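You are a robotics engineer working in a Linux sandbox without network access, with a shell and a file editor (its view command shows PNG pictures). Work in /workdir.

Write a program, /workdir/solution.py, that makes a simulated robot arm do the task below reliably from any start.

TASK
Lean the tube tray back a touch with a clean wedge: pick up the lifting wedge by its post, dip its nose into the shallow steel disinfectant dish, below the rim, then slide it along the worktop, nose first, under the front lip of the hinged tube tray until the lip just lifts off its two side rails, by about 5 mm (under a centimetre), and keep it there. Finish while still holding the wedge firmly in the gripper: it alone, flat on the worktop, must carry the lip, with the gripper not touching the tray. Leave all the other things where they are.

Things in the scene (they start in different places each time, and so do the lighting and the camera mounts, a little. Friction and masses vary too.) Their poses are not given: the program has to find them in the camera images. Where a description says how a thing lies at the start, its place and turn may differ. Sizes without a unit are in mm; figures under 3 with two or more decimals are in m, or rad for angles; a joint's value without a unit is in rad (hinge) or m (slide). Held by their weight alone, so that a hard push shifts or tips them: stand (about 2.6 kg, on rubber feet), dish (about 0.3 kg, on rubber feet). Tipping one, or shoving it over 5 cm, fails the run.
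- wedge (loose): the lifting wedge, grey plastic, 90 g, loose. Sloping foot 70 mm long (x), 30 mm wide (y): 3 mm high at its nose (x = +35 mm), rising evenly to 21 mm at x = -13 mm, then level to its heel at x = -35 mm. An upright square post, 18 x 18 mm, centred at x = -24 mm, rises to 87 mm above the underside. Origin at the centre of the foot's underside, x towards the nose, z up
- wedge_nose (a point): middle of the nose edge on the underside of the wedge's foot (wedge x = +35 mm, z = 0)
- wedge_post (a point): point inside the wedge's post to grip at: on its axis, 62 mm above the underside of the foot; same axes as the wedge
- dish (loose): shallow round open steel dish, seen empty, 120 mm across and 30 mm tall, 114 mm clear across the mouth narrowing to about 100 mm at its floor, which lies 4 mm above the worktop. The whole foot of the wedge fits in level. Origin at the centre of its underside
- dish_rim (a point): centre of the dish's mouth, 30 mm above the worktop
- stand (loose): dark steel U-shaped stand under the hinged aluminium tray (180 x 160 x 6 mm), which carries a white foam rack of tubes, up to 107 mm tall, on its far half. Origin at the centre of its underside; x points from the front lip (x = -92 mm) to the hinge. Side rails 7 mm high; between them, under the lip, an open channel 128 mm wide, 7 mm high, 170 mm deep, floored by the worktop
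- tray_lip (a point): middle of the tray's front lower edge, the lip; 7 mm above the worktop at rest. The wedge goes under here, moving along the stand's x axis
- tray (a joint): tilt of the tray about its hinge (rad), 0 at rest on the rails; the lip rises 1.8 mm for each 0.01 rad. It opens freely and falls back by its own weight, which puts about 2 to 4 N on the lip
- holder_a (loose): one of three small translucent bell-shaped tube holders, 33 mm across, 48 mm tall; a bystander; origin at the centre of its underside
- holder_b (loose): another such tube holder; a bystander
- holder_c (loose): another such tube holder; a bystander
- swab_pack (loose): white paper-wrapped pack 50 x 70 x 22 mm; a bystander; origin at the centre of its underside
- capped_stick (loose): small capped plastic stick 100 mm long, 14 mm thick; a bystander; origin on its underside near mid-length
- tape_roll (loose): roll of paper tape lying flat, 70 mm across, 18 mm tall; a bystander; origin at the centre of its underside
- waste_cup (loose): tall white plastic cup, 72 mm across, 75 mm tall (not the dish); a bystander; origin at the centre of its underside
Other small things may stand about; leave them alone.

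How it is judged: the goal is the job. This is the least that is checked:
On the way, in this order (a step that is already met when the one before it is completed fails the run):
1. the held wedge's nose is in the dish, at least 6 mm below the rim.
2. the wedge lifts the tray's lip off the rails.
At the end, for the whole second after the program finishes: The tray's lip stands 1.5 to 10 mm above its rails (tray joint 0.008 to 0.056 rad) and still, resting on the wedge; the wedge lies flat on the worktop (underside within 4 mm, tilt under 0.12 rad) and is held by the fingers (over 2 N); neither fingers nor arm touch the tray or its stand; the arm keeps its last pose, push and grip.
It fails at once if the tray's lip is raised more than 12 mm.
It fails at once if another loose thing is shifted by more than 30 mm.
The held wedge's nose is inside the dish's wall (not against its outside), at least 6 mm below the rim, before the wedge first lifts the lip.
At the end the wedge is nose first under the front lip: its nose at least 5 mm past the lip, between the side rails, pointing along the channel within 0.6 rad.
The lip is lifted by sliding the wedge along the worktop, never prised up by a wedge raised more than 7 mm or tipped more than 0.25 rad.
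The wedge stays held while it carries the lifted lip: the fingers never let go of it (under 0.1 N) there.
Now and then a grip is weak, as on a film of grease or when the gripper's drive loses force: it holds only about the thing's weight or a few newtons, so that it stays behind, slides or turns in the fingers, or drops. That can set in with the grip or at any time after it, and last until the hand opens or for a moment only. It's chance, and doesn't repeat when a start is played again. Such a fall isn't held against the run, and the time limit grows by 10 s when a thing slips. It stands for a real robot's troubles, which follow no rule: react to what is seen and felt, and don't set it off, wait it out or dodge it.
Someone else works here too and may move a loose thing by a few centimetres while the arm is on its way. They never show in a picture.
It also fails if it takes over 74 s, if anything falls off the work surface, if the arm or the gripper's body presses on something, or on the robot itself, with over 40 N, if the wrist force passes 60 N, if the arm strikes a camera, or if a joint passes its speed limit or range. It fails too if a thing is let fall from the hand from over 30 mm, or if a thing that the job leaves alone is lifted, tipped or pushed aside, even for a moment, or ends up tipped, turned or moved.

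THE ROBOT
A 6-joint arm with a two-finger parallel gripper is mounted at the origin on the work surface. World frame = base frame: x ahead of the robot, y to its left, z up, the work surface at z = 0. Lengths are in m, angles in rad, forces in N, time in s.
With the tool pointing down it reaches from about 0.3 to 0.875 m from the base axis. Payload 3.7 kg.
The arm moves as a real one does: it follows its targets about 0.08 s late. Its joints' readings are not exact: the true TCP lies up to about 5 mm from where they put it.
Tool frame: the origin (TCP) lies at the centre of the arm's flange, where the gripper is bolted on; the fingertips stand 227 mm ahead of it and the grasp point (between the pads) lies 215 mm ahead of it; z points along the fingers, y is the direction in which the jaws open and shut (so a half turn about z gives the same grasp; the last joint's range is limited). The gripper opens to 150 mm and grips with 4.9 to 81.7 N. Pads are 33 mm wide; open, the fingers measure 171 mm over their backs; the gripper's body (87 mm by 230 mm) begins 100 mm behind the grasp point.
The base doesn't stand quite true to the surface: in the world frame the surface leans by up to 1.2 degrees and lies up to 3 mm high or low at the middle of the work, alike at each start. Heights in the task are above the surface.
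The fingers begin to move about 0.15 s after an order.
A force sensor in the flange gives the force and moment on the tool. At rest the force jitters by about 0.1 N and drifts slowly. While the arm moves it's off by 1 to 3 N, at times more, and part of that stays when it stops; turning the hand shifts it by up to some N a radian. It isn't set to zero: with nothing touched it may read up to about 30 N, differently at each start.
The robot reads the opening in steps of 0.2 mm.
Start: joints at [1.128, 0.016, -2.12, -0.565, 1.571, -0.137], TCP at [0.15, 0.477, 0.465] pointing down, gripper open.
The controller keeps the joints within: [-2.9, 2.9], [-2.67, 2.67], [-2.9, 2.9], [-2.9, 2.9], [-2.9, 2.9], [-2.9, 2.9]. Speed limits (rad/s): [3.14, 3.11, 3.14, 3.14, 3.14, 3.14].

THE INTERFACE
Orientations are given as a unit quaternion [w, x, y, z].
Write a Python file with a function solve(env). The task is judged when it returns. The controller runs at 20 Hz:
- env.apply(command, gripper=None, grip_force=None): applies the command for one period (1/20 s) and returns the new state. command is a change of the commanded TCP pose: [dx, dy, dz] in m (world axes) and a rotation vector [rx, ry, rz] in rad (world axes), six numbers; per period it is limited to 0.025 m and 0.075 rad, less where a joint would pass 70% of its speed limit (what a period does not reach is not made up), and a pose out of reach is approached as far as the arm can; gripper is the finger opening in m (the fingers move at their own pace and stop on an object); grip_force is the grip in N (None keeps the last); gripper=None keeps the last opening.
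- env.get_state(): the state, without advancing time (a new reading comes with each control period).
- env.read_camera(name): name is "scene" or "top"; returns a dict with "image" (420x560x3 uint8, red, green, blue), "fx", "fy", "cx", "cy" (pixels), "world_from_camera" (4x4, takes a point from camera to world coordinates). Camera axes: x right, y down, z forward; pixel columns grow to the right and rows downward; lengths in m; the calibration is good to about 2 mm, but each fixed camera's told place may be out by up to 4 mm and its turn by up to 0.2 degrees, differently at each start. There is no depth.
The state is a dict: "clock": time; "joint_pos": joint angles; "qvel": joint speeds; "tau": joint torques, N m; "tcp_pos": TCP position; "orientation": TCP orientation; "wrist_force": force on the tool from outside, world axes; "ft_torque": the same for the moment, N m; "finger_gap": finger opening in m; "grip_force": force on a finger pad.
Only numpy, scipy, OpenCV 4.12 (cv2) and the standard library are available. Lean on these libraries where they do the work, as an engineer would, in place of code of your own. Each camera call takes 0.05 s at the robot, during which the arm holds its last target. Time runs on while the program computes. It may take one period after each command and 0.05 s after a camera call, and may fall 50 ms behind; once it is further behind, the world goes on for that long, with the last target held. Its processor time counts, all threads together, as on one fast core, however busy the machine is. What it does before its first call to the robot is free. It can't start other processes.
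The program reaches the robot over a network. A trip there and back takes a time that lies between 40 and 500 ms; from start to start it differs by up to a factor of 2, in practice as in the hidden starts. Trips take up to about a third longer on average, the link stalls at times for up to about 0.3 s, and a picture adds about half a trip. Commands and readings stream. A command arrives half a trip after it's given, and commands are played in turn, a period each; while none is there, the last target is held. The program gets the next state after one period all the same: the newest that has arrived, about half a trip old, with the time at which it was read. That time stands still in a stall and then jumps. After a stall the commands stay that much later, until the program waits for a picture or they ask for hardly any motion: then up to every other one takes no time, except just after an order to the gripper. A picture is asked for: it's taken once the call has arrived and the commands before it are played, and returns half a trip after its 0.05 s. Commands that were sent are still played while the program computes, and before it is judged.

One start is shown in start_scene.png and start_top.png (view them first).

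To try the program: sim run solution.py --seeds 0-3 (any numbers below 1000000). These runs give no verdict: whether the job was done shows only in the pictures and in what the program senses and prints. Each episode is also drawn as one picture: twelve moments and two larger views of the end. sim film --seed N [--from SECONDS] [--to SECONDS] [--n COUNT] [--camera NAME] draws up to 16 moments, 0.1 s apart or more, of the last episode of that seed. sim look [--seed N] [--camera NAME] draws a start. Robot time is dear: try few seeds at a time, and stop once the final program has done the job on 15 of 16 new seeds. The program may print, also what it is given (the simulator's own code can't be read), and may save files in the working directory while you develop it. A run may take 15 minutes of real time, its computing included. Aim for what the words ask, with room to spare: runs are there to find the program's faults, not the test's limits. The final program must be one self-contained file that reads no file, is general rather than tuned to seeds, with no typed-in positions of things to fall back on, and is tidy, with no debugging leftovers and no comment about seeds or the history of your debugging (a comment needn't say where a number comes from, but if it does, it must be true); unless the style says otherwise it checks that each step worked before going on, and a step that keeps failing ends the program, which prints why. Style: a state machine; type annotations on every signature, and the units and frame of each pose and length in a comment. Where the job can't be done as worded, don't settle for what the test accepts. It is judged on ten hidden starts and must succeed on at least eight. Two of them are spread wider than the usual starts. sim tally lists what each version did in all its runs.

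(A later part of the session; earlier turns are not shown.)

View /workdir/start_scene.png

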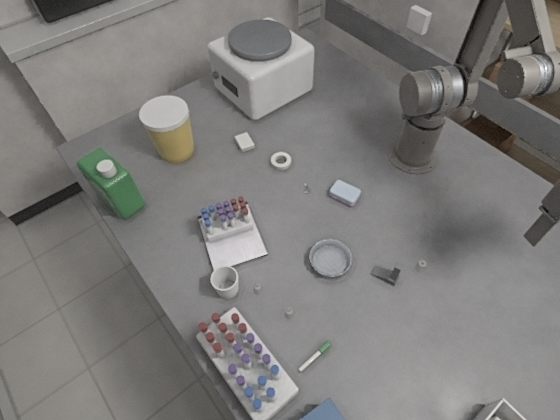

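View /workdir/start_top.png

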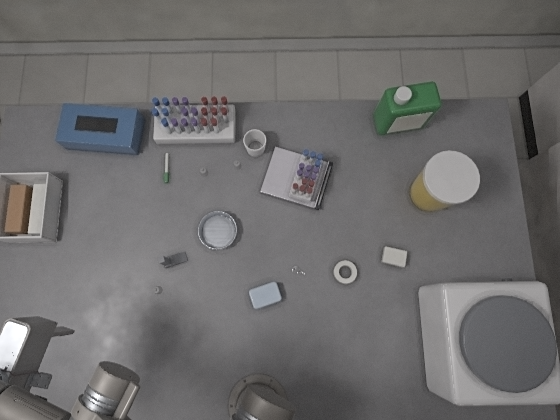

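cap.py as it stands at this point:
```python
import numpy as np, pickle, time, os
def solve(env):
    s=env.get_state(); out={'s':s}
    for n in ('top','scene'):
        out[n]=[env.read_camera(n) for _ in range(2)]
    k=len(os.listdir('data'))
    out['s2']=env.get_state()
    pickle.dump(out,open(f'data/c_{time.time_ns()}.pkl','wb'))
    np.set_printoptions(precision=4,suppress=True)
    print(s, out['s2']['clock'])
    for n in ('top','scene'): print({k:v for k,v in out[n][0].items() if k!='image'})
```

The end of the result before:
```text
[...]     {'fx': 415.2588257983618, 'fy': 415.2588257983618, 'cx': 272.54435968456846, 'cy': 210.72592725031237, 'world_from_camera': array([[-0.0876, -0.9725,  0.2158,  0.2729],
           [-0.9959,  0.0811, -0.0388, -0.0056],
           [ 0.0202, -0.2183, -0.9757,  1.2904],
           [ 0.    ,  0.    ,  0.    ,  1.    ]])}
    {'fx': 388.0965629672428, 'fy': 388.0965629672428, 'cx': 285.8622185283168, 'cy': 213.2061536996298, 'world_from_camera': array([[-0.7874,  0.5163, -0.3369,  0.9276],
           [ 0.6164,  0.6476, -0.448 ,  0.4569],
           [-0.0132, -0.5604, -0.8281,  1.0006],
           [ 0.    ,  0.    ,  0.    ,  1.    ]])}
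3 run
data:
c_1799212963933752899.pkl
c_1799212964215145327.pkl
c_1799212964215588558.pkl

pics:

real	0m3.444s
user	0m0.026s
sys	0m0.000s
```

```bash
cd /workdir; sed -i 's/^    print(s.*//; s/^    for n in .*print.*//; s/range(2)/range(1)/' cap.py; sed -i "s/^    k=len.*/    print(out['top'][0]['world_from_camera'][:3,3])/" cap.py; sim run cap.py --seeds 3-23 | grep -v peaks | grep -v printed| paste - -; ls pics
cat > mont.py <<'E'
import pickle,glob,cv2,numpy as np
fs=sorted(glob.glob('data/c_*.pkl'))
for n in ('top','scene'):
  for p in range(2):
    ims=[pickle.load(open(f,'rb'))[n][0]['image'][...,::-1].copy() for f in fs[p*12:p*12+12]]
    for i,im in enumerate(ims): cv2.putText(im,str(i+12*p),(5,25),0,.8,(0,255,255),2)
    cv2.imwrite(f'm_{n}{p}.png',np.vstack([np.hstack(ims[i*3:i*3+3]) for i in range(4)]))
E
python3 mont.py
```

View /workdir/m_top0.png

View /workdir/m_scene0.png

View /workdir/m_top1.png

```text
seed 3: ran (1.84 s)	    [ 0.28614944 -0.02253916  1.29181254]
seed 4: ran (1.88 s)	    [ 0.2638584  -0.03633885  1.29218944]
seed 5: ran (1.9 s)	    [ 0.27194842 -0.0112388   1.27876489]
seed 6: ran (1.89 s)	    [ 0.30001296 -0.03772008  1.27978109]
seed 7: ran (1.88 s)	    [ 0.26022941 -0.03222503  1.27140456]
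seed 8: ran (2.02 s)	    [ 0.29402915 -0.01362075  1.28135389]
seed 9: ran (1.83 s)	    [ 0.27126425 -0.0246965   1.29134766]
seed 10: ran (1.89 s)	    [ 0.29890159 -0.03131373  1.29724835]
seed 11: ran (1.96 s)	    [ 0.27029945 -0.03089053  1.29748964]
seed 12: ran (2.11 s)	    [ 0.28265915 -0.01668859  1.28037622]
seed 13: ran (1.87 s)	    [ 0.2964963  -0.02642791  1.29232155]
seed 14: ran (2.07 s)	    [ 0.29351214 -0.02519114  1.28378961]
seed 15: ran (2.12 s)	    [ 0.26848634 -0.01868795  1.29136775]
seed 16: ran (2.0 s)	    [ 0.2745069  -0.04559951  1.28896415]
seed 17: ran (1.91 s)	    [ 0.30113286 -0.0121342   1.27675201]
seed 18: ran (1.85 s)	    [ 0.28227232 -0.04004405  1.29189971]
seed 19: ran (1.97 s)	    [ 0.29467795 -0.0318194   1.28653877]
seed 20: ran (2.02 s)	    [ 0.29448653 -0.00597752  1.29103002]
seed 21: ran (1.97 s)	    [ 0.29384015 -0.00720213  1.27449612]
seed 22: ran (2.1 s)	    [ 0.26762908 -0.03475146  1.26372506]
seed 23: ran (1.98 s)	    [ 0.28531551 -0.01801229  1.29963359]
21 run
```

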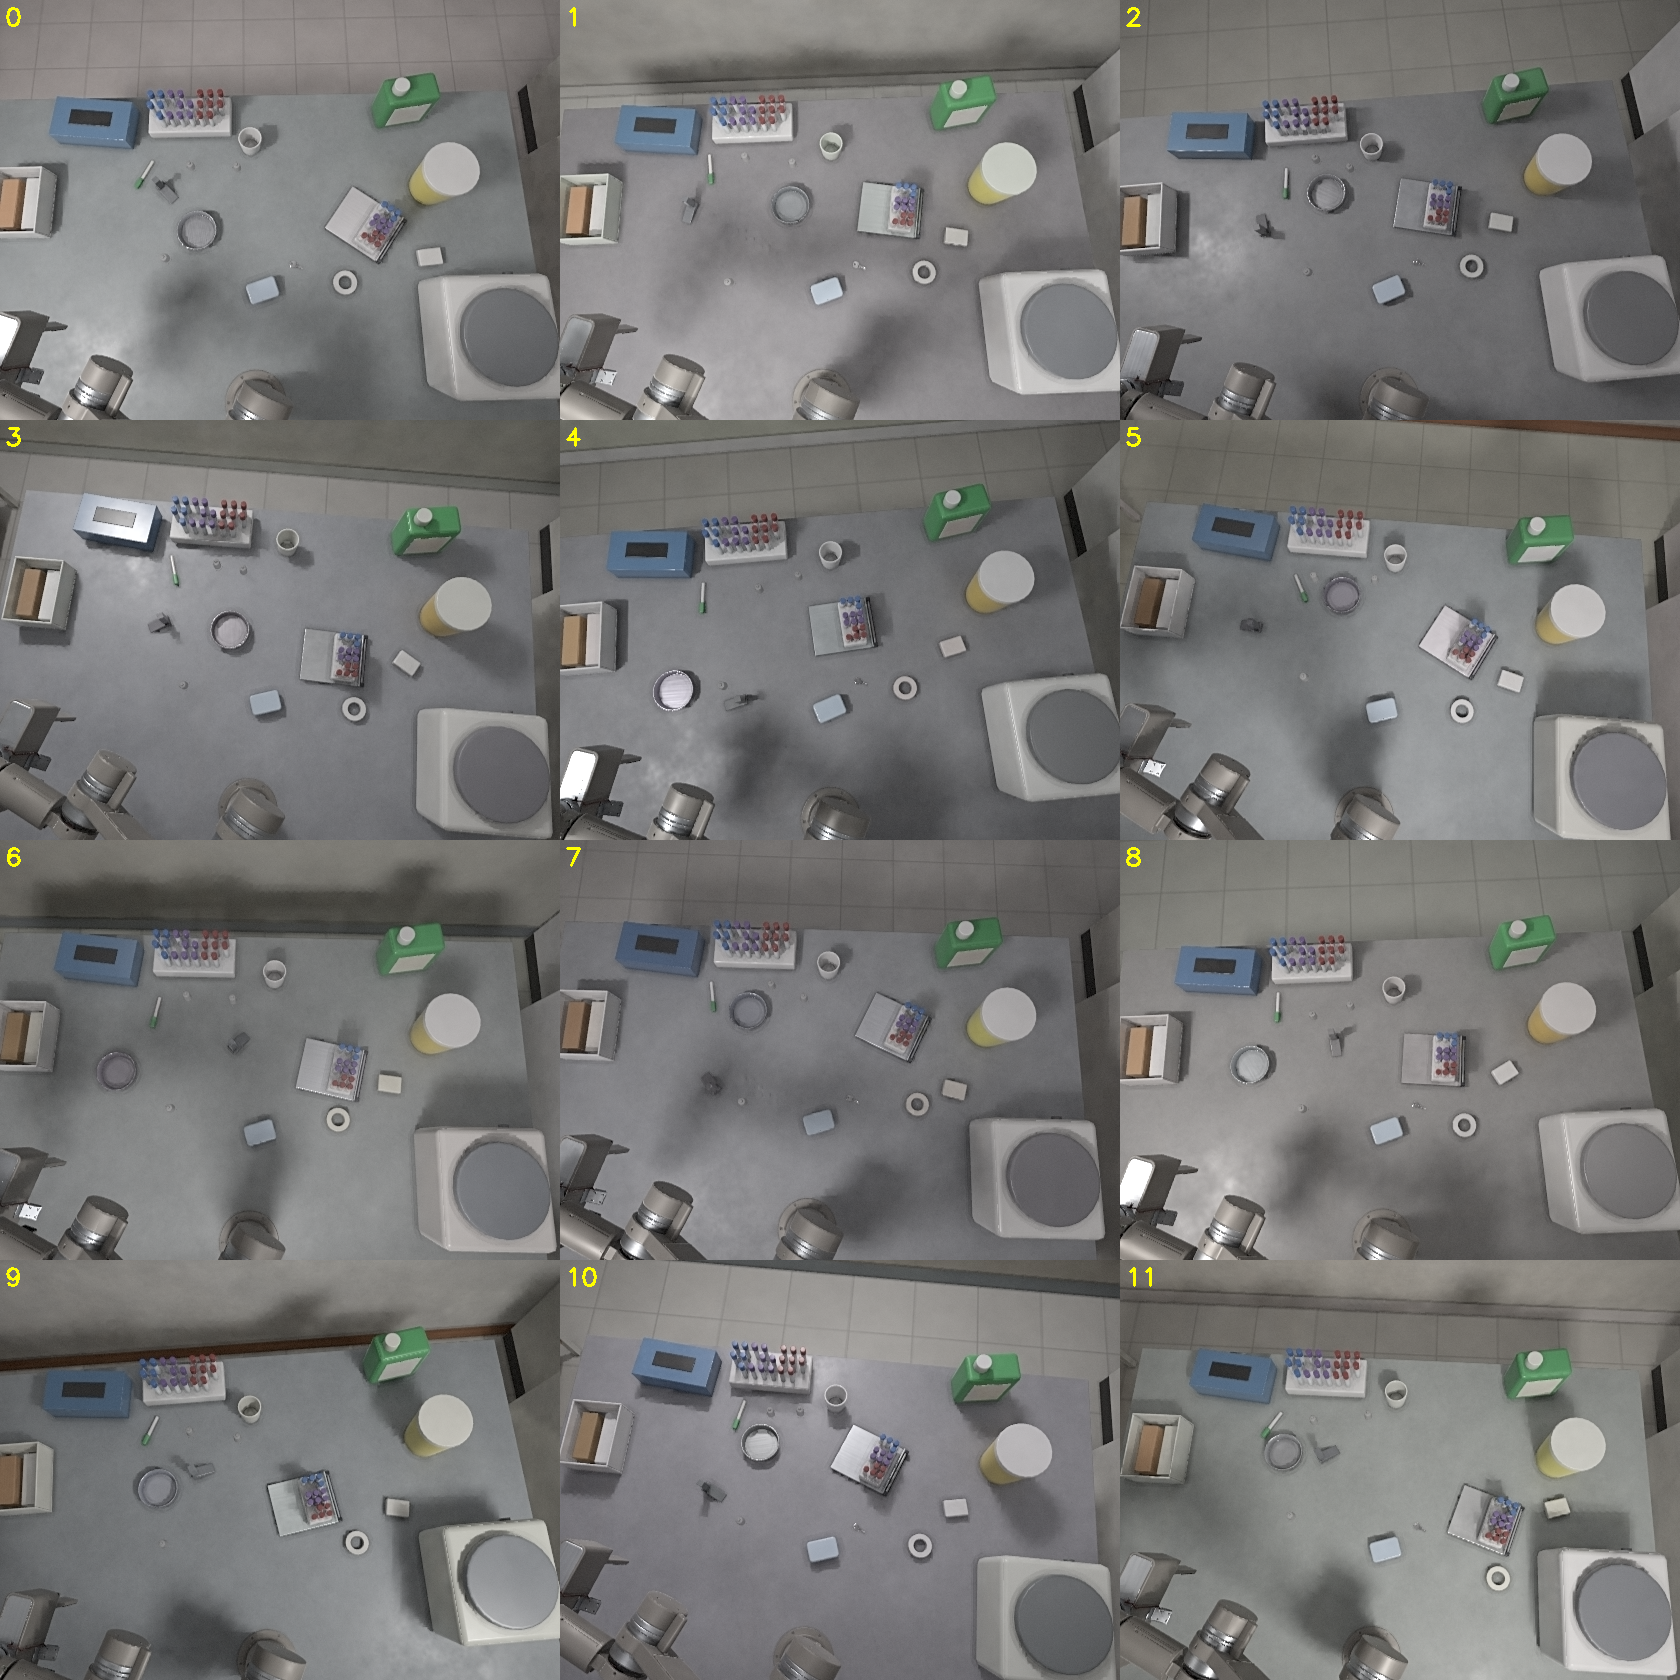

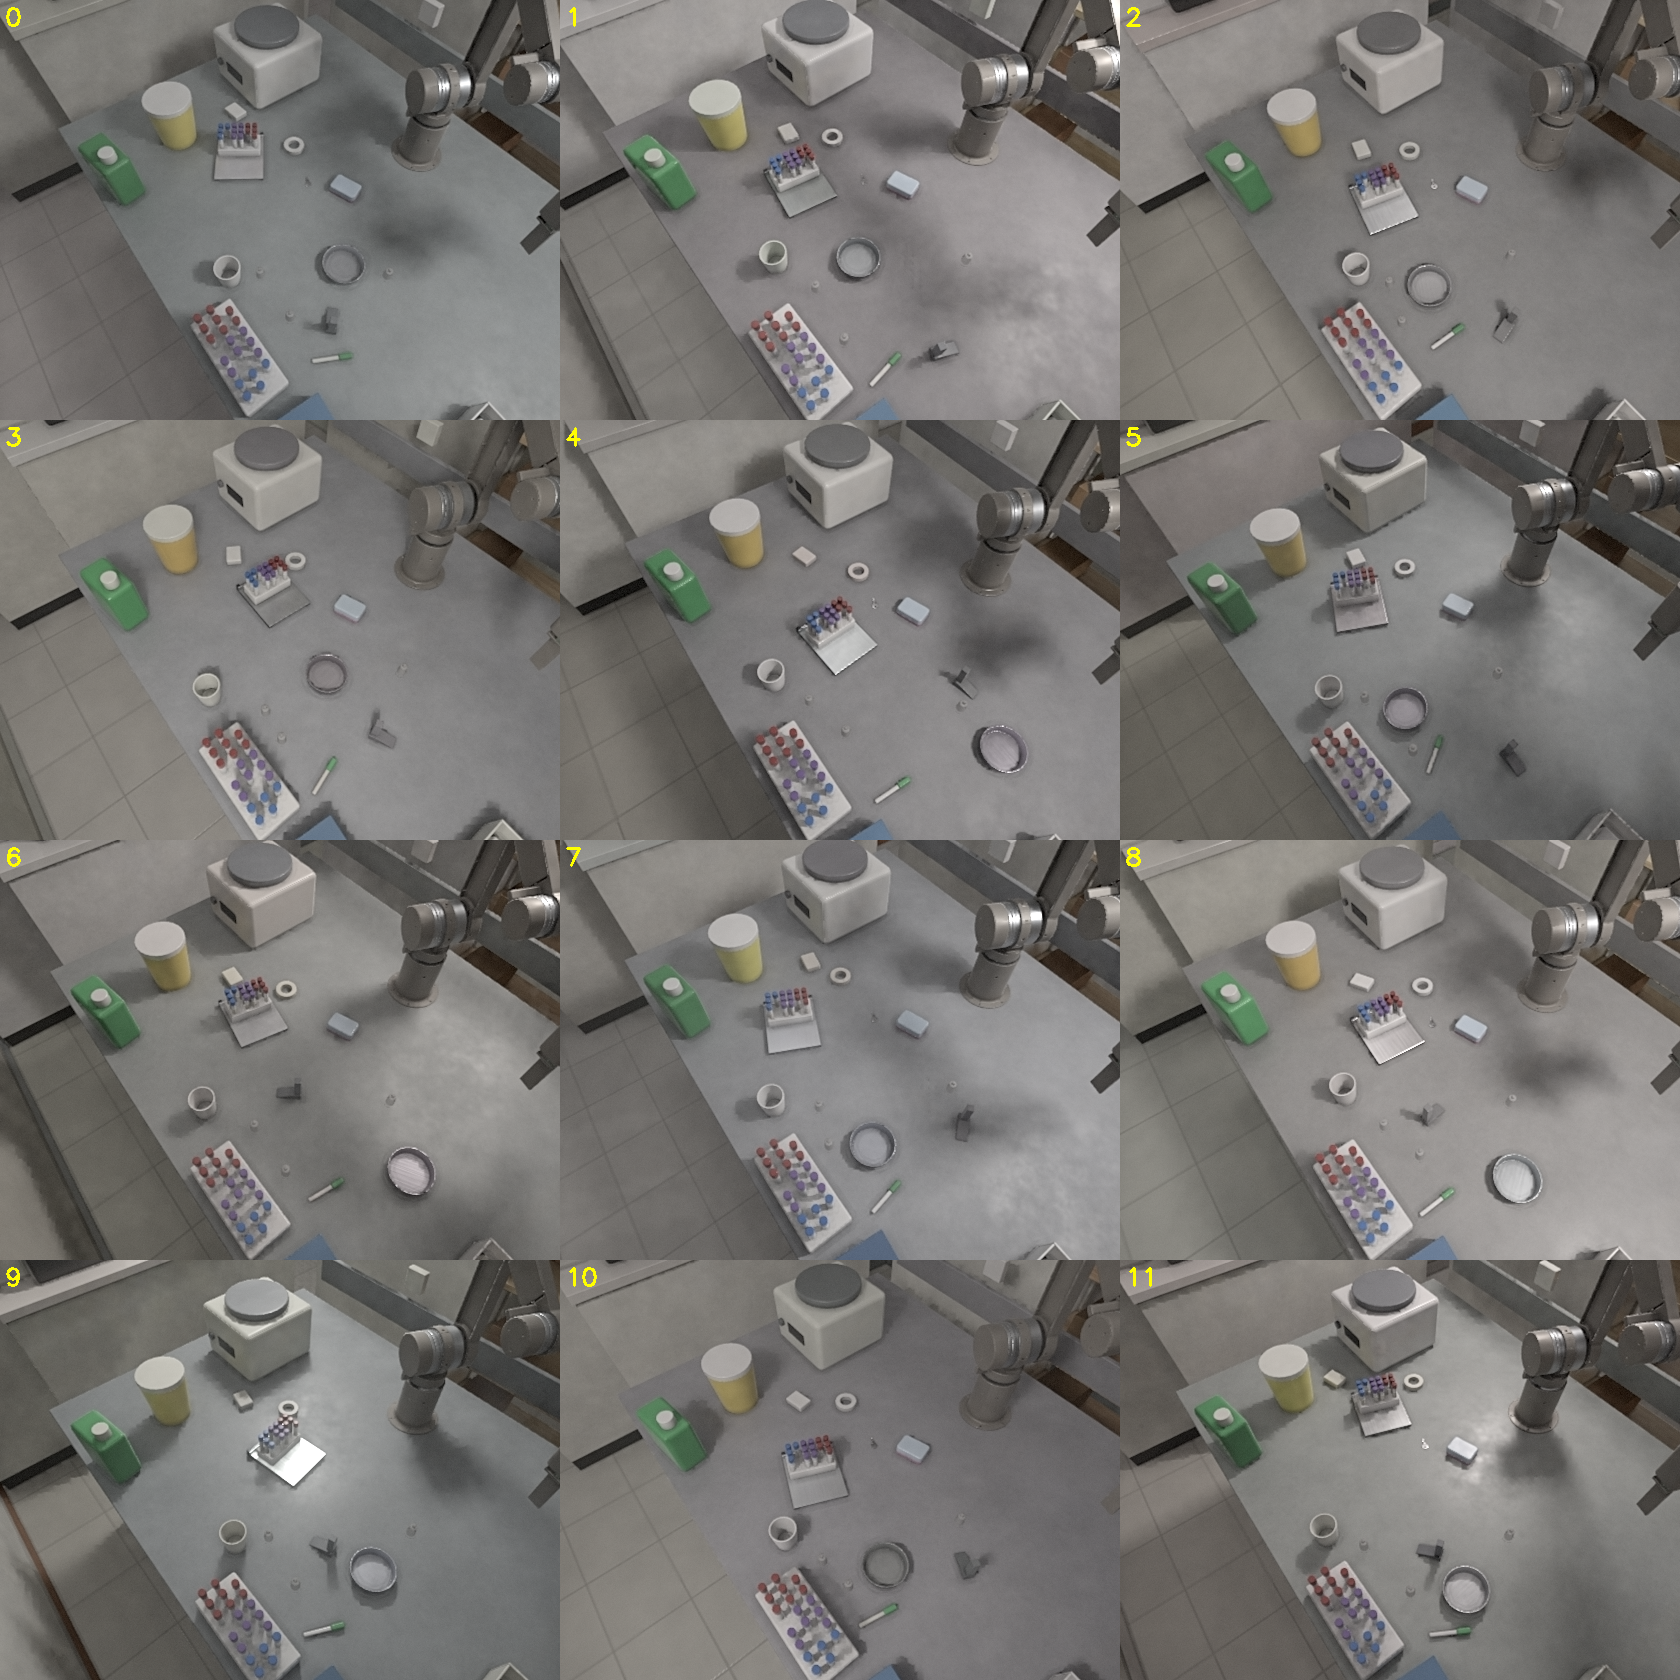

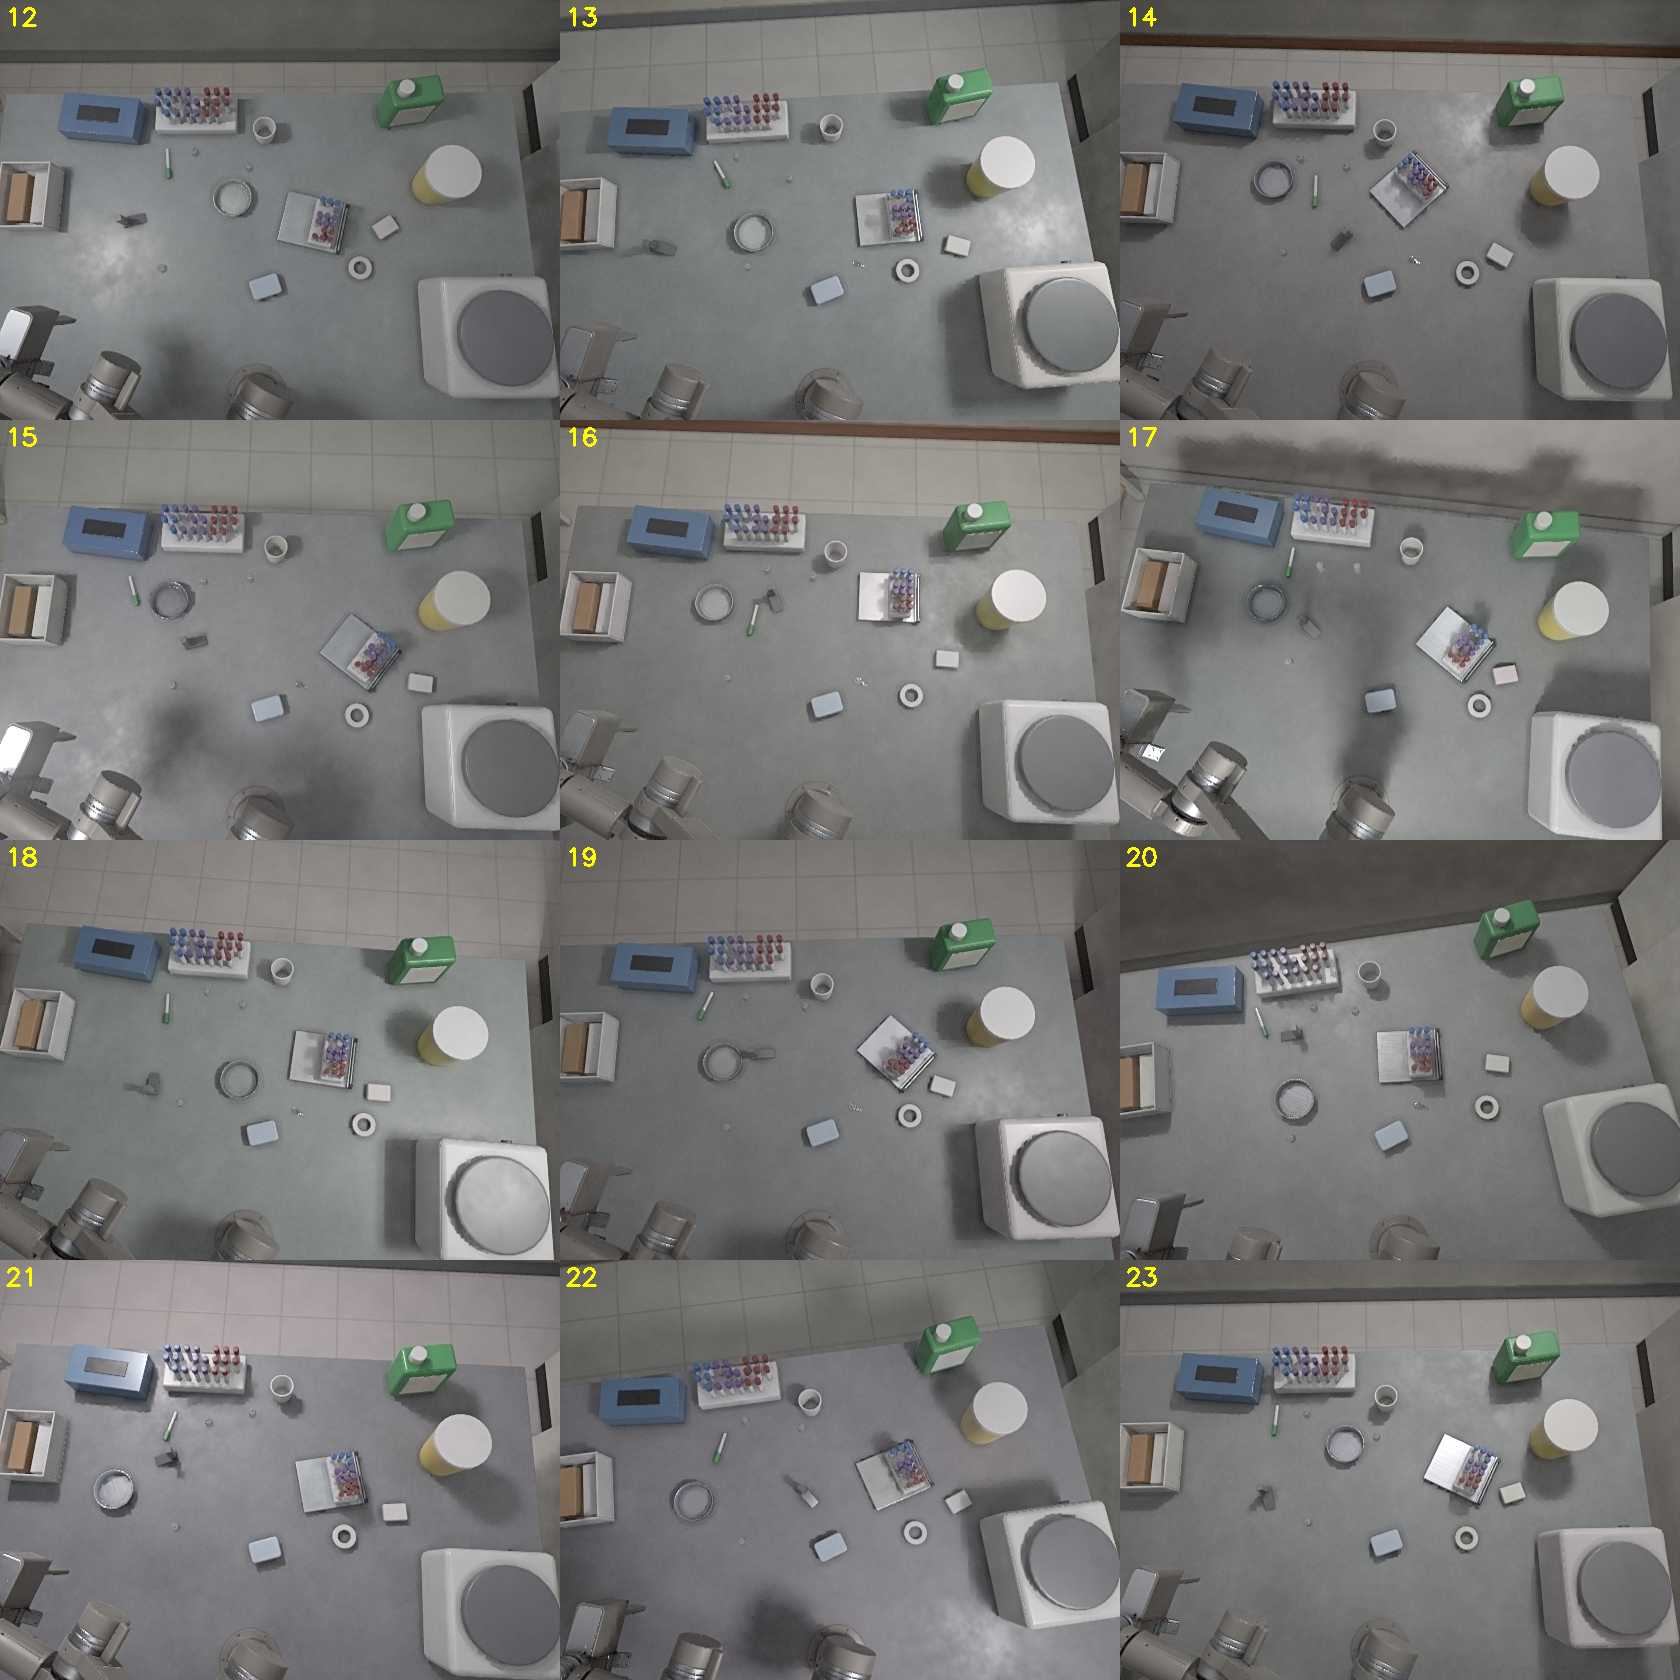

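```bash
cd /workdir; cat > z.py <<'E'
import pickle,glob,cv2,numpy as np
fs=sorted(glob.glob('data/c_*.pkl'))
px=[(166,188),(130,208),(143,226),(160,204),(181,282),(131,205),(237,202),(151,243),(215,204),(200,209),(152,232),(207,193),(132,219),(100,247),(222,239),(195,221),(213,181),(190,207),(151,244),(203,213),(172,196),(167,199),(247,235),(147,237)]
def proj(c,P):
    T=c['world_from_camera'];q=(P-T[:3,3])@T[:3,:3];return np.array([c['fx']*q[0]/q[2]+c['cx'],c['fy']*q[1]/q[2]+c['cy']])
t=[]
for f,p in zip(fs,px):
    d=pickle.load(open(f,'rb'));c=d['top'][0];T=c['world_from_camera']
    r=T[:3,:3]@[(p[0]-c['cx'])/c['fx'],(p[1]-c['cy'])/c['fy'],1];P=T[:3,3]+r*(0.02-T[2,3])/r[2];print(P.round(3),end='')
    for n in('top','scene'):
        c=d[n][0];u=proj(c,P)
        im=cv2.getRectSubPix(c['image'],(52,52),(float(round(u[0]))+.5,float(round(u[1]))+.5))[...,::-1]
        t.append(cv2.resize(cv2.convertScaleAbs(im,alpha=1.5),None,fx=4.5,fy=4.5,interpolation=cv2.INTER_CUBIC))
cv2.imwrite('z.png',np.vstack([np.hstack(t[i*8:i*8+8]) for i in range(6)]))
E
python3 z.py
```

View /workdir/z.png

```text
[0.628 0.271 0.02 ][0.574 0.401 0.02 ][0.539 0.347 0.02 ][0.521 0.321 0.02 ][0.35  0.238 0.02 ][0.534 0.405 0.02 ][0.58  0.053 0.02 ][0.418 0.308 0.02 ][0.588 0.129 0.02 ][0.573 0.16  0.02 ][0.444 0.326 0.02 ][0.594 0.176 0.02 ][0.517 0.39  0.02 ][0.47  0.474 0.02 ][0.437 0.098 0.02 ][0.499 0.209 0.02 ][0.623 0.161 0.02 ][0.508 0.223 0.02 ][0.424 0.325 0.02 ][0.556 0.16  0.02 ][0.658 0.24  0.02 ][0.566 0.29  0.02 ][0.473 0.022 0.02 ][0.456 0.338 0.02 ]
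```

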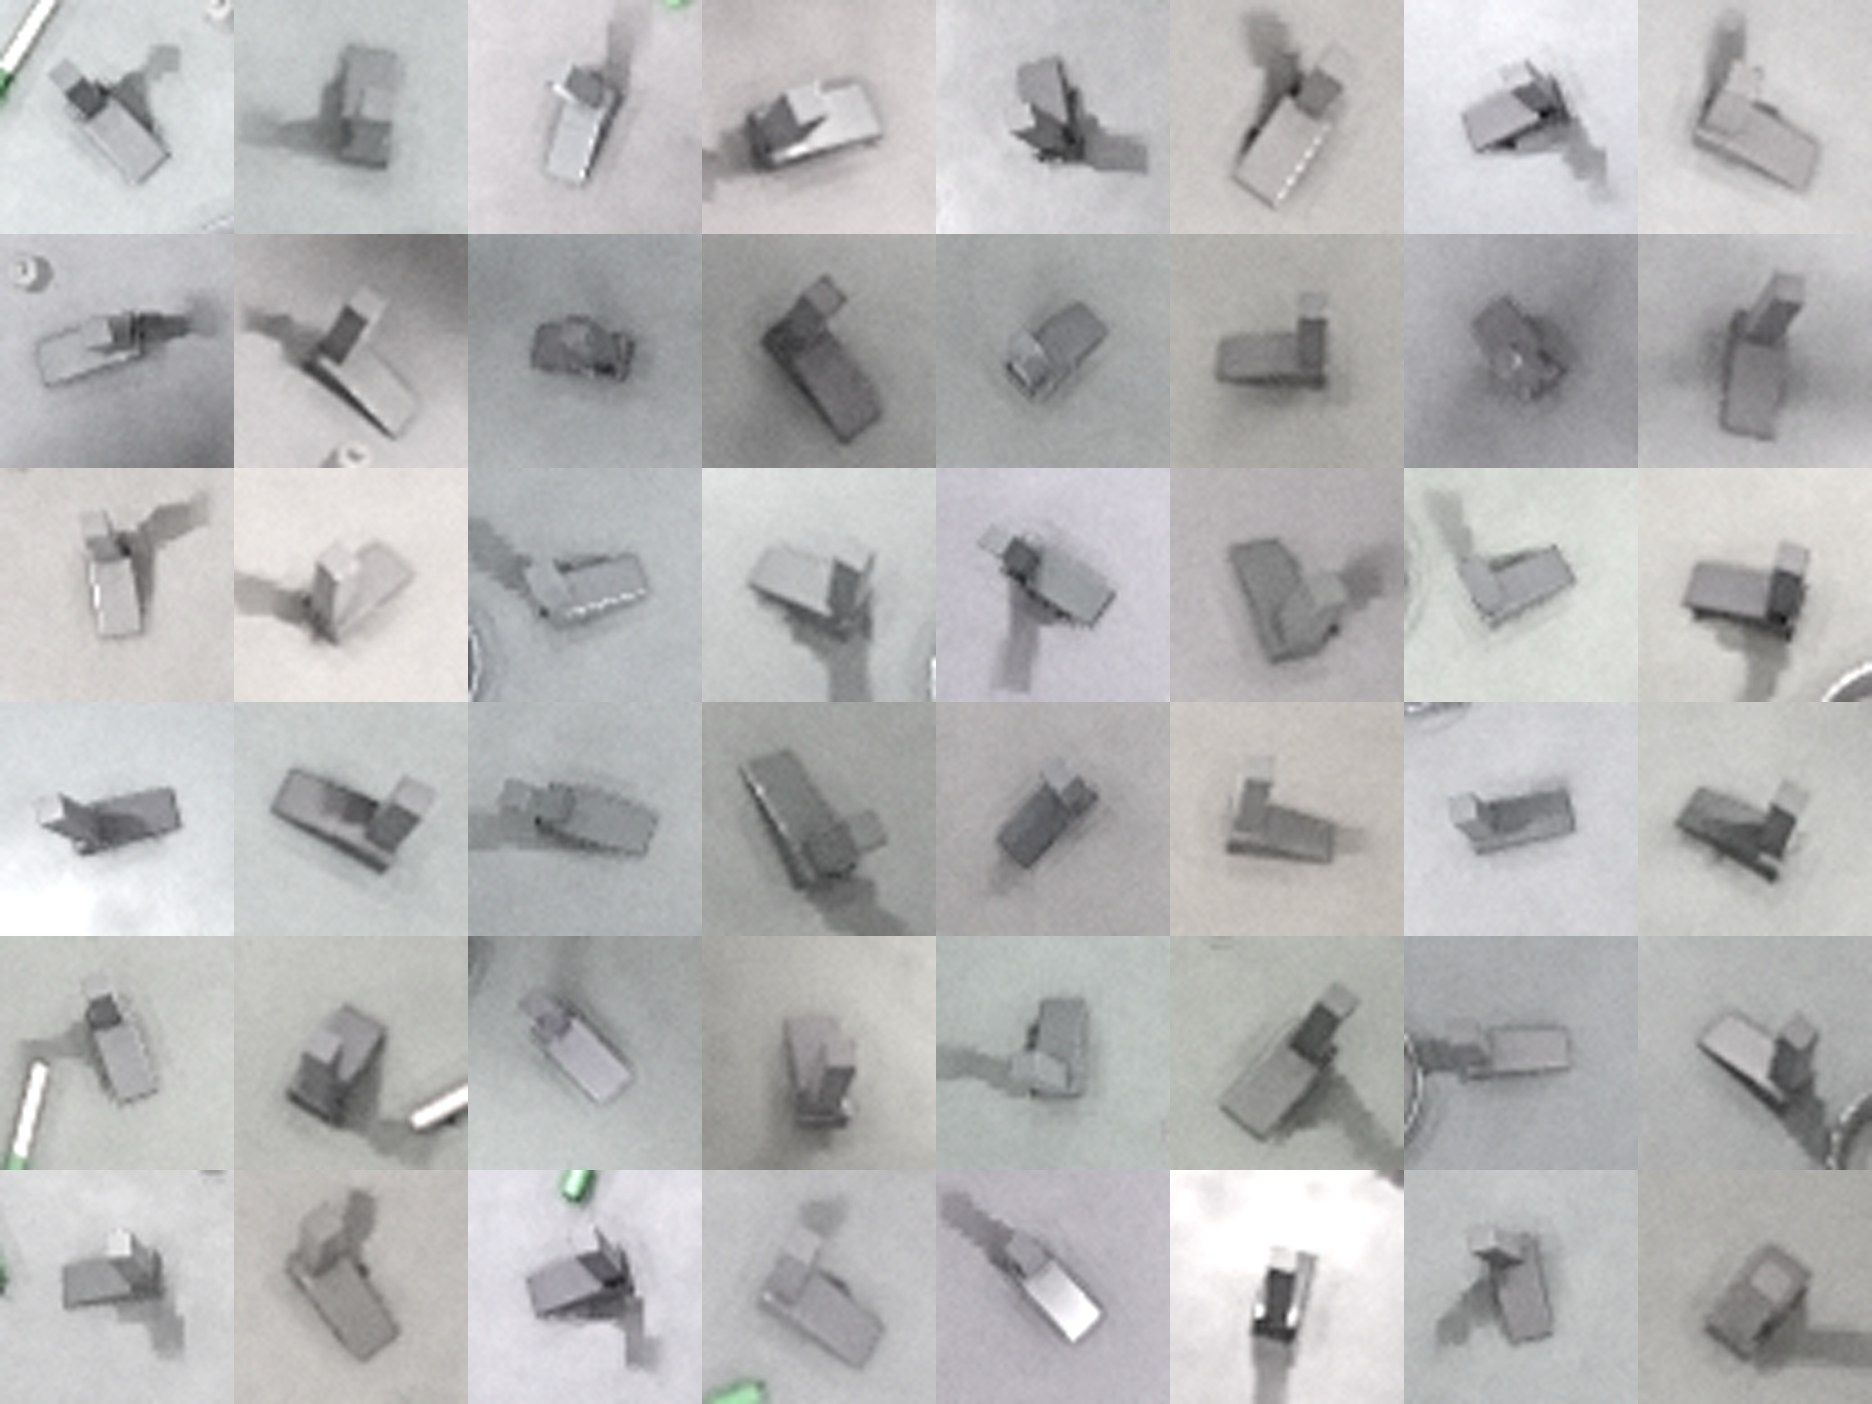

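```bash
cd /workdir; cat > vis.py <<'E'
from __future__ import annotations

from dataclasses import dataclass, field, replace
from enum import Enum, auto
from typing import Any, Callable, Iterable, Sequence

import cv2
import numpy as np
from scipy import ndimage, optimize
from scipy.spatial import ConvexHull
from scipy.spatial.transform import Rotation

Array = np.ndarray
cv2.setNumThreads(1)
UP = np.array([0.0, 0.0, 1.0])

def wrap(angle: float) -> float:
    """The same angle in [-pi, pi), rad."""
    return (angle + np.pi) % (2 * np.pi) - np.pi


def turn(yaw: float) -> Array:
    """Rotation matrix of `yaw` rad about z."""
    c, s = np.cos(yaw), np.sin(yaw)
    return np.array([[c, -s, 0.0], [s, c, 0.0], [0.0, 0.0, 1.0]])


@dataclass(frozen=True)
class Pose:
    position: Array  # m, world
    rotation: Array  # 3x3, own axes to world axes

    @property
    def yaw(self) -> float:
        return float(np.arctan2(self.rotation[1, 0], self.rotation[0, 0]))

    def to_world(self, points: Array) -> Array:
        return np.asarray(points) @ self.rotation.T + self.position

    def to_own(self, points: Array) -> Array:
        return (np.asarray(points) - self.position) @ self.rotation

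    def moved(self, shift: Array, yaw: float = 0.0) -> Pose:
        return Pose(self.position + shift, turn(yaw) @ self.rotation)


@dataclass(frozen=True)
class Shape:
    points: Array
    tangents: Array
    solids: list[Array]


def prism(profile, half_width):
    return np.array([[x, y, z] for y in (-half_width, half_width) for x, z in profile])

def box(x0,x1,half_width,z0,z1):
    return prism([(x0,z0),(x1,z0),(x1,z1),(x0,z1)],half_width)

def prism_edges(c):
    n=len(c)//2
    return [(c[a],c[b]) for i in range(n) for a,b in ((i,(i+1)%n),(n+i,n+(i+1)%n),(i,n+i))]

def circle_edges(radius,z,n=48):
    a=np.linspace(0,2*np.pi,n+1)
    p=np.column_stack([radius*np.cos(a),radius*np.sin(a),np.full(n+1,z)])
    return list(zip(p[:-1],p[1:]))

def solid(c):
    return np.unique(ConvexHull(c).equations.round(6),axis=0)

def make_shape(edges, solids, spacing):
    P,T=[],[]
    for a,b in edges:
        L=np.linalg.norm(b-a); n=int(L/spacing)
        for i in range(n):
            P.append(a+(b-a)*(i+.5)/n);T.append((b-a)/L)
    return Shape(np.array(P),np.array(T),[solid(s) for s in solids])

def hidden(points, eye, solids):
    out=np.zeros(len(points),bool)
    for pl in solids:
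        d=points@pl[:,:3].T+pl[:,3]+3e-4
        e=pl[:,:3]@eye+pl[:,3]+3e-4
        with np.errstate(divide='ignore',invalid='ignore'):
            t=d/(d-e)
        enter=np.where(e<d,t,0).max(1).clip(0)
        leave=np.where(e>=d,t,1).min(1).clip(None,1)
        out|=enter<leave
    return out

FOOT=prism([(.035,0),(.035,.003),(-.013,.021),(-.035,.021),(-.035,0)],.015)
POST=box(-.033,-.015,.009,.021,.087)
WEDGE=make_shape(prism_edges(FOOT)+prism_edges(POST),[FOOT,POST],.004)
DISH=make_shape(circle_edges(.060,.030)+circle_edges(.057,.030)+circle_edges(.050,.004),[],.005)
PLATE=box(-.092,.088,.080,.007,.013)
RACK=box(.010,.075,.068,.013,.100)
TRAY=make_shape(prism_edges(PLATE),[PLATE,RACK],.005)

class View:
    def __init__(self, shot):
        self.image=shot['image']
        T=np.asarray(shot['world_from_camera'])
        self.camera=Pose(T[:3,3],T[:3,:3])
        self.focal=np.array([shot['fx'],shot['fy']]);self.centre=np.array([shot['cx'],shot['cy']])
        g=cv2.cvtColor(self.image.astype(np.float32),cv2.COLOR_RGB2GRAY)
        self.grey=g
        g=cv2.GaussianBlur(np.log(g+20),(0,0),.6)
        gx=cv2.Scharr(g,-1,1,0,scale=1/32);gy=cv2.Scharr(g,-1,0,1,scale=1/32)
        e=gx*gx+gy*gy
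        d=np.dstack([gx*gx-gy*gy,2*gx*gy])
        self.coarse=cv2.GaussianBlur(d/(e+.018**2)[...,None],(0,0),.7)
        self.fine=d/((e+.015**2)**.75)[...,None]
    def project(self,P):
        q=self.camera.to_own(P)
        return q[...,:2]/q[...,2:]*self.focal+self.centre
    def visible(self,shape,pose):
        return ~hidden(shape.points,pose.to_own(self.camera.position),shape.solids)
    def outline(self,shape,pose,keep):
        P=pose.to_world(shape.points[keep])
        uv=self.project(P)
        t=self.project(P+.001*shape.tangents[keep]@pose.rotation.T)-uv
        L=np.linalg.norm(t,axis=1,keepdims=True)+1e-9
        w=np.column_stack([t[:,1]**2-t[:,0]**2,-2*t[:,0]*t[:,1]])/L
        return uv,w/L.sum()
    def score_map(self,shape,pose,grid):
        uv,w=self.outline(shape,pose,self.visible(shape,pose))
        o=np.rint(uv-self.project(pose.position)).astype(int)
        lo=o.min(0);size=o.max(0)-lo+1
        tm=np.zeros((size[1],size[0],2),np.float32)
        np.add.at(tm,(o[:,1]-lo[1],o[:,0]-lo[0]),w)
        at=self.project(grid)+lo
        a=np.floor(at.min((0,1))).astype(int);b=np.ceil(at.max((0,1))).astype(int)+size
        M=np.float32([[1,0,-a[0]],[0,1,-a[1]]])
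        crop=cv2.warpAffine(self.coarse,M,tuple(int(i) for i in b-a),flags=cv2.INTER_NEAREST)
        s=cv2.matchTemplate(crop,tm,cv2.TM_CCORR)
        return cv2.remap(s,(at-a).astype(np.float32),None,cv2.INTER_LINEAR)
    def match(self,shape,pose,keep,field):
        uv,w=self.outline(shape,pose,keep)
        return float((cv2.remap(field,uv[None].astype(np.float32),None,cv2.INTER_CUBIC)[0]*w).sum())

def scan(views,shape,centre,half,rots):
    r=np.arange(-half,half+1e-6,.003)
    grid=centre+np.stack([*np.meshgrid(r,r),np.zeros((len(r),len(r)))],-1)
    out=[]
    for R in rots:
        s=sum(cv2.dilate(v.score_map(shape,Pose(centre,R),grid),np.ones((3,3))) for v in views)/len(views)
        i=np.unravel_index(s.argmax(),s.shape)
        out.append((float(s[i]),Pose(grid[i],R)))
    return out
E
cat > t1.py <<'E'
from vis import *
import pickle,glob,time
fs=sorted(glob.glob('data/c_*.pkl'))
for k,f in enumerate(fs):
    d=pickle.load(open(f,'rb'));t=time.process_time();V=[View(d[n][0]) for n in('top','scene')]
    print(k)
    for name,sh,n in(('w',WEDGE,24),('d',DISH,1),('t',TRAY,36)):
        t=time.process_time()
        c=[]
        for x in np.arange(.33,.8,.14):
            for y in np.arange(-.4,.6,.14):
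                c+=scan(V,sh,np.array([x,y,0]),.072,[turn(a) for a in np.arange(n)*2*np.pi/n])
        c.sort(key=lambda a:-a[0]);o=[]
        for s,p in c:
            if all(np.linalg.norm(p.position-q.position)>.04 or abs(wrap(p.yaw-q.yaw))>.6 for _,q in o):o.append((s,p))
            if len(o)==3:break
        print('  ',name,' | '.join(f'{s:.2f} {p.position[0]:.3f} {p.position[1]:.3f} {p.yaw:.2f}' for s,p in o),round(time.process_time()-t,2))
E
OMP_NUM_THREADS=1 python3 t1.py
```

```text
0
   w 0.40 0.616 0.267 -2.36 | 0.36 0.509 -0.245 -0.79 | 0.31 0.413 -0.355 1.05 2.05
   d 0.65 0.488 0.172 0.00 | 0.37 0.303 -0.028 0.00 | 0.34 0.556 -0.317 0.00 0.09
   t 0.68 0.500 -0.337 -2.27 | 0.60 0.503 -0.334 0.87 | 0.57 0.515 -0.331 2.62 4.52
1
   w 0.36 0.568 0.401 2.88 | 0.29 0.518 -0.141 -0.26 | 0.28 0.297 -0.022 -1.31 2.14
   d 0.67 0.583 0.083 0.00 | 0.38 0.312 -0.022 0.00 | 0.34 0.771 -0.063 0.00 0.1
   t 0.78 0.550 -0.224 -1.75 | 0.67 0.550 -0.221 1.40 | 0.62 0.559 -0.215 -0.17 4.73
2
   w 0.36 0.541 0.357 0.26 | 0.33 0.768 -0.013 1.83 | 0.32 0.577 -0.186 2.88 2.07
   d 0.68 0.628 0.139 0.00 | 0.41 0.312 -0.019 0.00 | 0.34 0.598 -0.117 0.00 0.1
   t 0.67 0.559 -0.162 -1.75 | 0.56 0.556 -0.156 1.40 | 0.49 0.556 -0.144 2.97 4.61
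3
   w 0.41 0.527 0.330 2.09 | 0.34 0.518 0.631 0.00 | 0.33 0.515 0.297 -2.62 2.08
   d 0.69 0.518 0.097 0.00 | 0.44 0.306 -0.028 0.00 | 0.34 0.500 -0.168 0.00 0.1
   t 0.63 0.470 -0.212 -1.57 | 0.58 0.467 -0.200 0.00 | 0.56 0.461 -0.197 3.14 4.74
4
   w 0.37 0.348 0.255 1.83 | 0.31 0.816 0.103 1.57 | 0.29 0.789 -0.078 1.83 2.07
   d 0.67 0.404 0.431 0.00 | 0.36 0.303 -0.028 0.00 | 0.32 0.586 -0.034 0.00 0.1
   t 0.69 0.556 -0.078 -1.57 | 0.57 0.556 -0.072 1.57 | 0.54 0.562 -0.063 0.00 4.6
5
   w 0.42 0.536 0.413 1.57 | 0.31 0.518 0.637 0.00 | 0.29 0.810 0.106 1.57 1.98
   d 0.68 0.664 0.136 0.00 | 0.33 0.312 -0.028 0.00 | 0.29 0.592 -0.203 0.00 0.09
   t 0.75 0.539 -0.242 -2.09 | 0.62 0.539 -0.239 1.05 | 0.55 0.550 -0.239 -0.52 4.39
6
   w 0.43 0.583 0.050 -0.79 | 0.29 0.813 0.103 1.57 | 0.28 0.506 0.637 0.00 2.22
   d 0.64 0.491 0.416 0.00 | 0.42 0.309 -0.025 0.00 | 0.34 0.550 -0.194 0.00 0.1
   t 0.73 0.506 -0.236 -1.75 | 0.65 0.509 -0.233 1.40 | 0.63 0.518 -0.224 -0.17 4.61
7
   w 0.33 0.577 -0.242 -0.52 | 0.33 0.419 0.315 0.79 | 0.33 0.550 -0.260 1.05 1.99
   d 0.71 0.652 0.214 0.00 | 0.35 0.667 -0.212 0.00 | 0.34 0.315 -0.022 0.00 0.09
   t 0.67 0.619 -0.245 -1.92 | 0.59 0.619 -0.242 1.22 | 0.57 0.631 -0.236 -0.35 4.59
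8
   w 0.31 0.583 0.136 3.14 | 0.28 0.494 -0.090 3.14 | 0.28 0.750 -0.069 2.09 2.01
   d 0.70 0.536 0.392 0.00 | 0.35 0.306 -0.025 0.00 | 0.34 0.309 -0.260 0.00 0.1
   t 0.66 0.521 -0.171 -1.75 | 0.58 0.530 -0.168 1.57 | 0.51 0.521 -0.159 3.14 4.58
9
   w 0.31 0.571 0.154 -1.31 | 0.31 0.416 -0.421 3.14 | 0.29 0.518 0.631 0.00 2.09
   d 0.70 0.533 0.300 0.00 | 0.30 0.482 -0.189 0.00 | 0.24 0.401 -0.445 0.00 0.1
   t 0.79 0.440 -0.150 -1.40 | 0.69 0.437 -0.147 1.75 | 0.60 0.428 -0.138 -2.97 4.62
10
   w 0.36 0.446 0.327 -2.09 | 0.29 0.467 -0.424 -1.31 | 0.29 0.455 -0.403 0.26 2.06
   d 0.73 0.613 0.202 0.00 | 0.42 0.300 -0.028 0.00 | 0.33 0.348 -0.320 0.00 0.1
   t 0.69 0.598 -0.141 -1.92 | 0.60 0.598 -0.135 1.22 | 0.51 0.598 -0.123 2.79 4.62
11
   w 0.47 0.595 0.175 -1.05 | 0.29 0.494 -0.361 -2.09 | 0.29 0.294 -0.031 -1.31 1.99
   d 0.70 0.595 0.315 0.00 | 0.35 0.309 -0.031 0.00 | 0.34 0.452 -0.284 0.00 0.1
   t 0.64 0.410 -0.323 -1.92 | 0.58 0.404 -0.323 1.22 | 0.54 0.413 -0.308 2.79 4.59
12
   w 0.47 0.512 0.383 -1.31 | 0.38 0.515 0.383 1.83 | 0.34 0.804 -0.025 1.83 1.98
   d 0.68 0.583 0.080 0.00 | 0.39 0.312 -0.025 0.00 | 0.34 0.801 -0.043 0.00 0.09
   t 0.67 0.509 -0.168 -1.75 | 0.59 0.512 -0.165 1.40 | 0.52 0.518 -0.156 -0.17 4.37
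13
   w 0.35 0.473 0.470 -1.83 | 0.33 0.711 0.300 0.52 | 0.32 0.291 0.032 0.26 2.03
   d 0.71 0.500 0.190 0.00 | 0.37 0.610 -0.403 0.00 | 0.35 0.547 -0.165 0.00 0.1
   t 0.78 0.515 -0.227 -1.57 | 0.69 0.518 -0.221 1.57 | 0.61 0.521 -0.203 0.00 4.57
14
   w 0.48 0.437 0.100 2.36 | 0.34 0.401 -0.367 -0.52 | 0.32 0.577 -0.010 0.79 2.0
   d 0.68 0.622 0.321 0.00 | 0.41 0.306 -0.013 0.00 | 0.35 0.345 -0.290 0.00 0.1
   t 0.66 0.595 -0.096 -0.87 | 0.57 0.598 -0.093 2.27 | 0.56 0.583 -0.093 -2.44 4.56
15
   w 0.42 0.503 0.205 -1.31 | 0.38 0.449 -0.293 -0.79 | 0.32 0.416 -0.296 -2.36 2.03
   d 0.66 0.634 0.294 0.00 | 0.35 0.306 -0.025 0.00 | 0.34 0.497 -0.242 0.00 0.1
   t 0.70 0.488 -0.299 -2.27 | 0.61 0.491 -0.296 0.87 | 0.53 0.500 -0.287 2.62 4.54
16
   w 0.33 0.631 0.157 -2.62 | 0.30 0.607 -0.123 0.00 | 0.30 0.589 -0.147 -1.57 2.03
   d 0.74 0.616 0.348 0.00 | 0.36 0.625 -0.153 0.00 | 0.36 0.309 -0.013 0.00 0.1
   t 0.73 0.652 -0.197 -1.57 | 0.66 0.655 -0.200 1.57 | 0.62 0.655 -0.191 0.00 4.65
17
   w 0.29 0.479 -0.221 -0.52 | 0.28 0.813 0.106 1.57 | 0.28 0.419 -0.403 -1.31 2.06
   d 0.63 0.580 0.369 0.00 | 0.43 0.315 -0.019 0.00 | 0.32 0.562 -0.200 0.00 0.1
   t 0.68 0.515 -0.227 -2.09 | 0.61 0.518 -0.224 1.05 | 0.58 0.530 -0.221 -0.52 4.64
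18
   w 0.36 0.431 0.330 0.00 | 0.32 0.521 0.631 0.00 | 0.30 0.598 -0.114 3.14 2.05
   d 0.69 0.461 0.068 0.00 | 0.36 0.309 -0.016 0.00 | 0.36 0.676 -0.439 0.00 0.1
   t 0.71 0.553 -0.189 -1.57 | 0.63 0.550 -0.186 1.57 | 0.56 0.544 -0.177 3.14 4.58
19
   w 0.38 0.550 0.163 -1.57 | 0.32 0.515 0.637 0.00 | 0.30 0.300 -0.019 -1.31 2.02
   d 0.66 0.533 0.294 0.00 | 0.37 0.309 -0.016 0.00 | 0.33 0.562 -0.197 0.00 0.1
   t 0.66 0.553 -0.254 -2.27 | 0.57 0.553 -0.251 0.87 | 0.55 0.568 -0.242 -0.70 4.61
20
   w 0.42 0.664 0.237 1.57 | 0.32 0.741 0.419 -1.57 | 0.30 0.303 -0.022 -1.31 2.02
   d 0.72 0.464 0.246 0.00 | 0.40 0.306 -0.025 0.00 | 0.33 0.577 -0.063 0.00 0.1
   t 0.65 0.539 -0.105 -1.75 | 0.55 0.539 -0.102 1.40 | 0.53 0.539 -0.090 2.97 4.6
21
   w 0.39 0.571 0.300 1.83 | 0.31 0.816 -0.057 1.83 | 0.30 0.813 -0.436 -2.09 2.0
   d 0.70 0.461 0.443 0.00 | 0.41 0.300 -0.025 0.00 | 0.32 0.798 -0.069 0.00 0.09
   t 0.71 0.521 -0.206 -1.40 | 0.62 0.521 -0.203 1.75 | 0.62 0.518 -0.194 0.17 4.47
22
   w 0.43 0.467 0.023 -2.62 | 0.36 0.515 0.059 0.79 | 0.34 0.518 0.631 0.00 2.13
   d 0.68 0.512 0.369 0.00 | 0.37 0.309 -0.025 0.00 | 0.32 0.512 -0.192 0.00 0.09
   t 0.65 0.500 -0.251 -1.22 | 0.56 0.500 -0.248 1.92 | 0.54 0.503 -0.239 0.35 4.51
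23
   w 0.37 0.449 0.342 -2.88 | 0.30 0.604 -0.212 2.88 | 0.30 0.589 0.157 0.52 1.97
   d 0.67 0.619 0.109 0.00 | 0.41 0.306 -0.019 0.00 | 0.36 0.583 -0.233 0.00 0.09
   t 0.74 0.536 -0.263 -2.09 | 0.64 0.539 -0.260 1.05 | 0.57 0.539 -0.251 2.62 4.65
```

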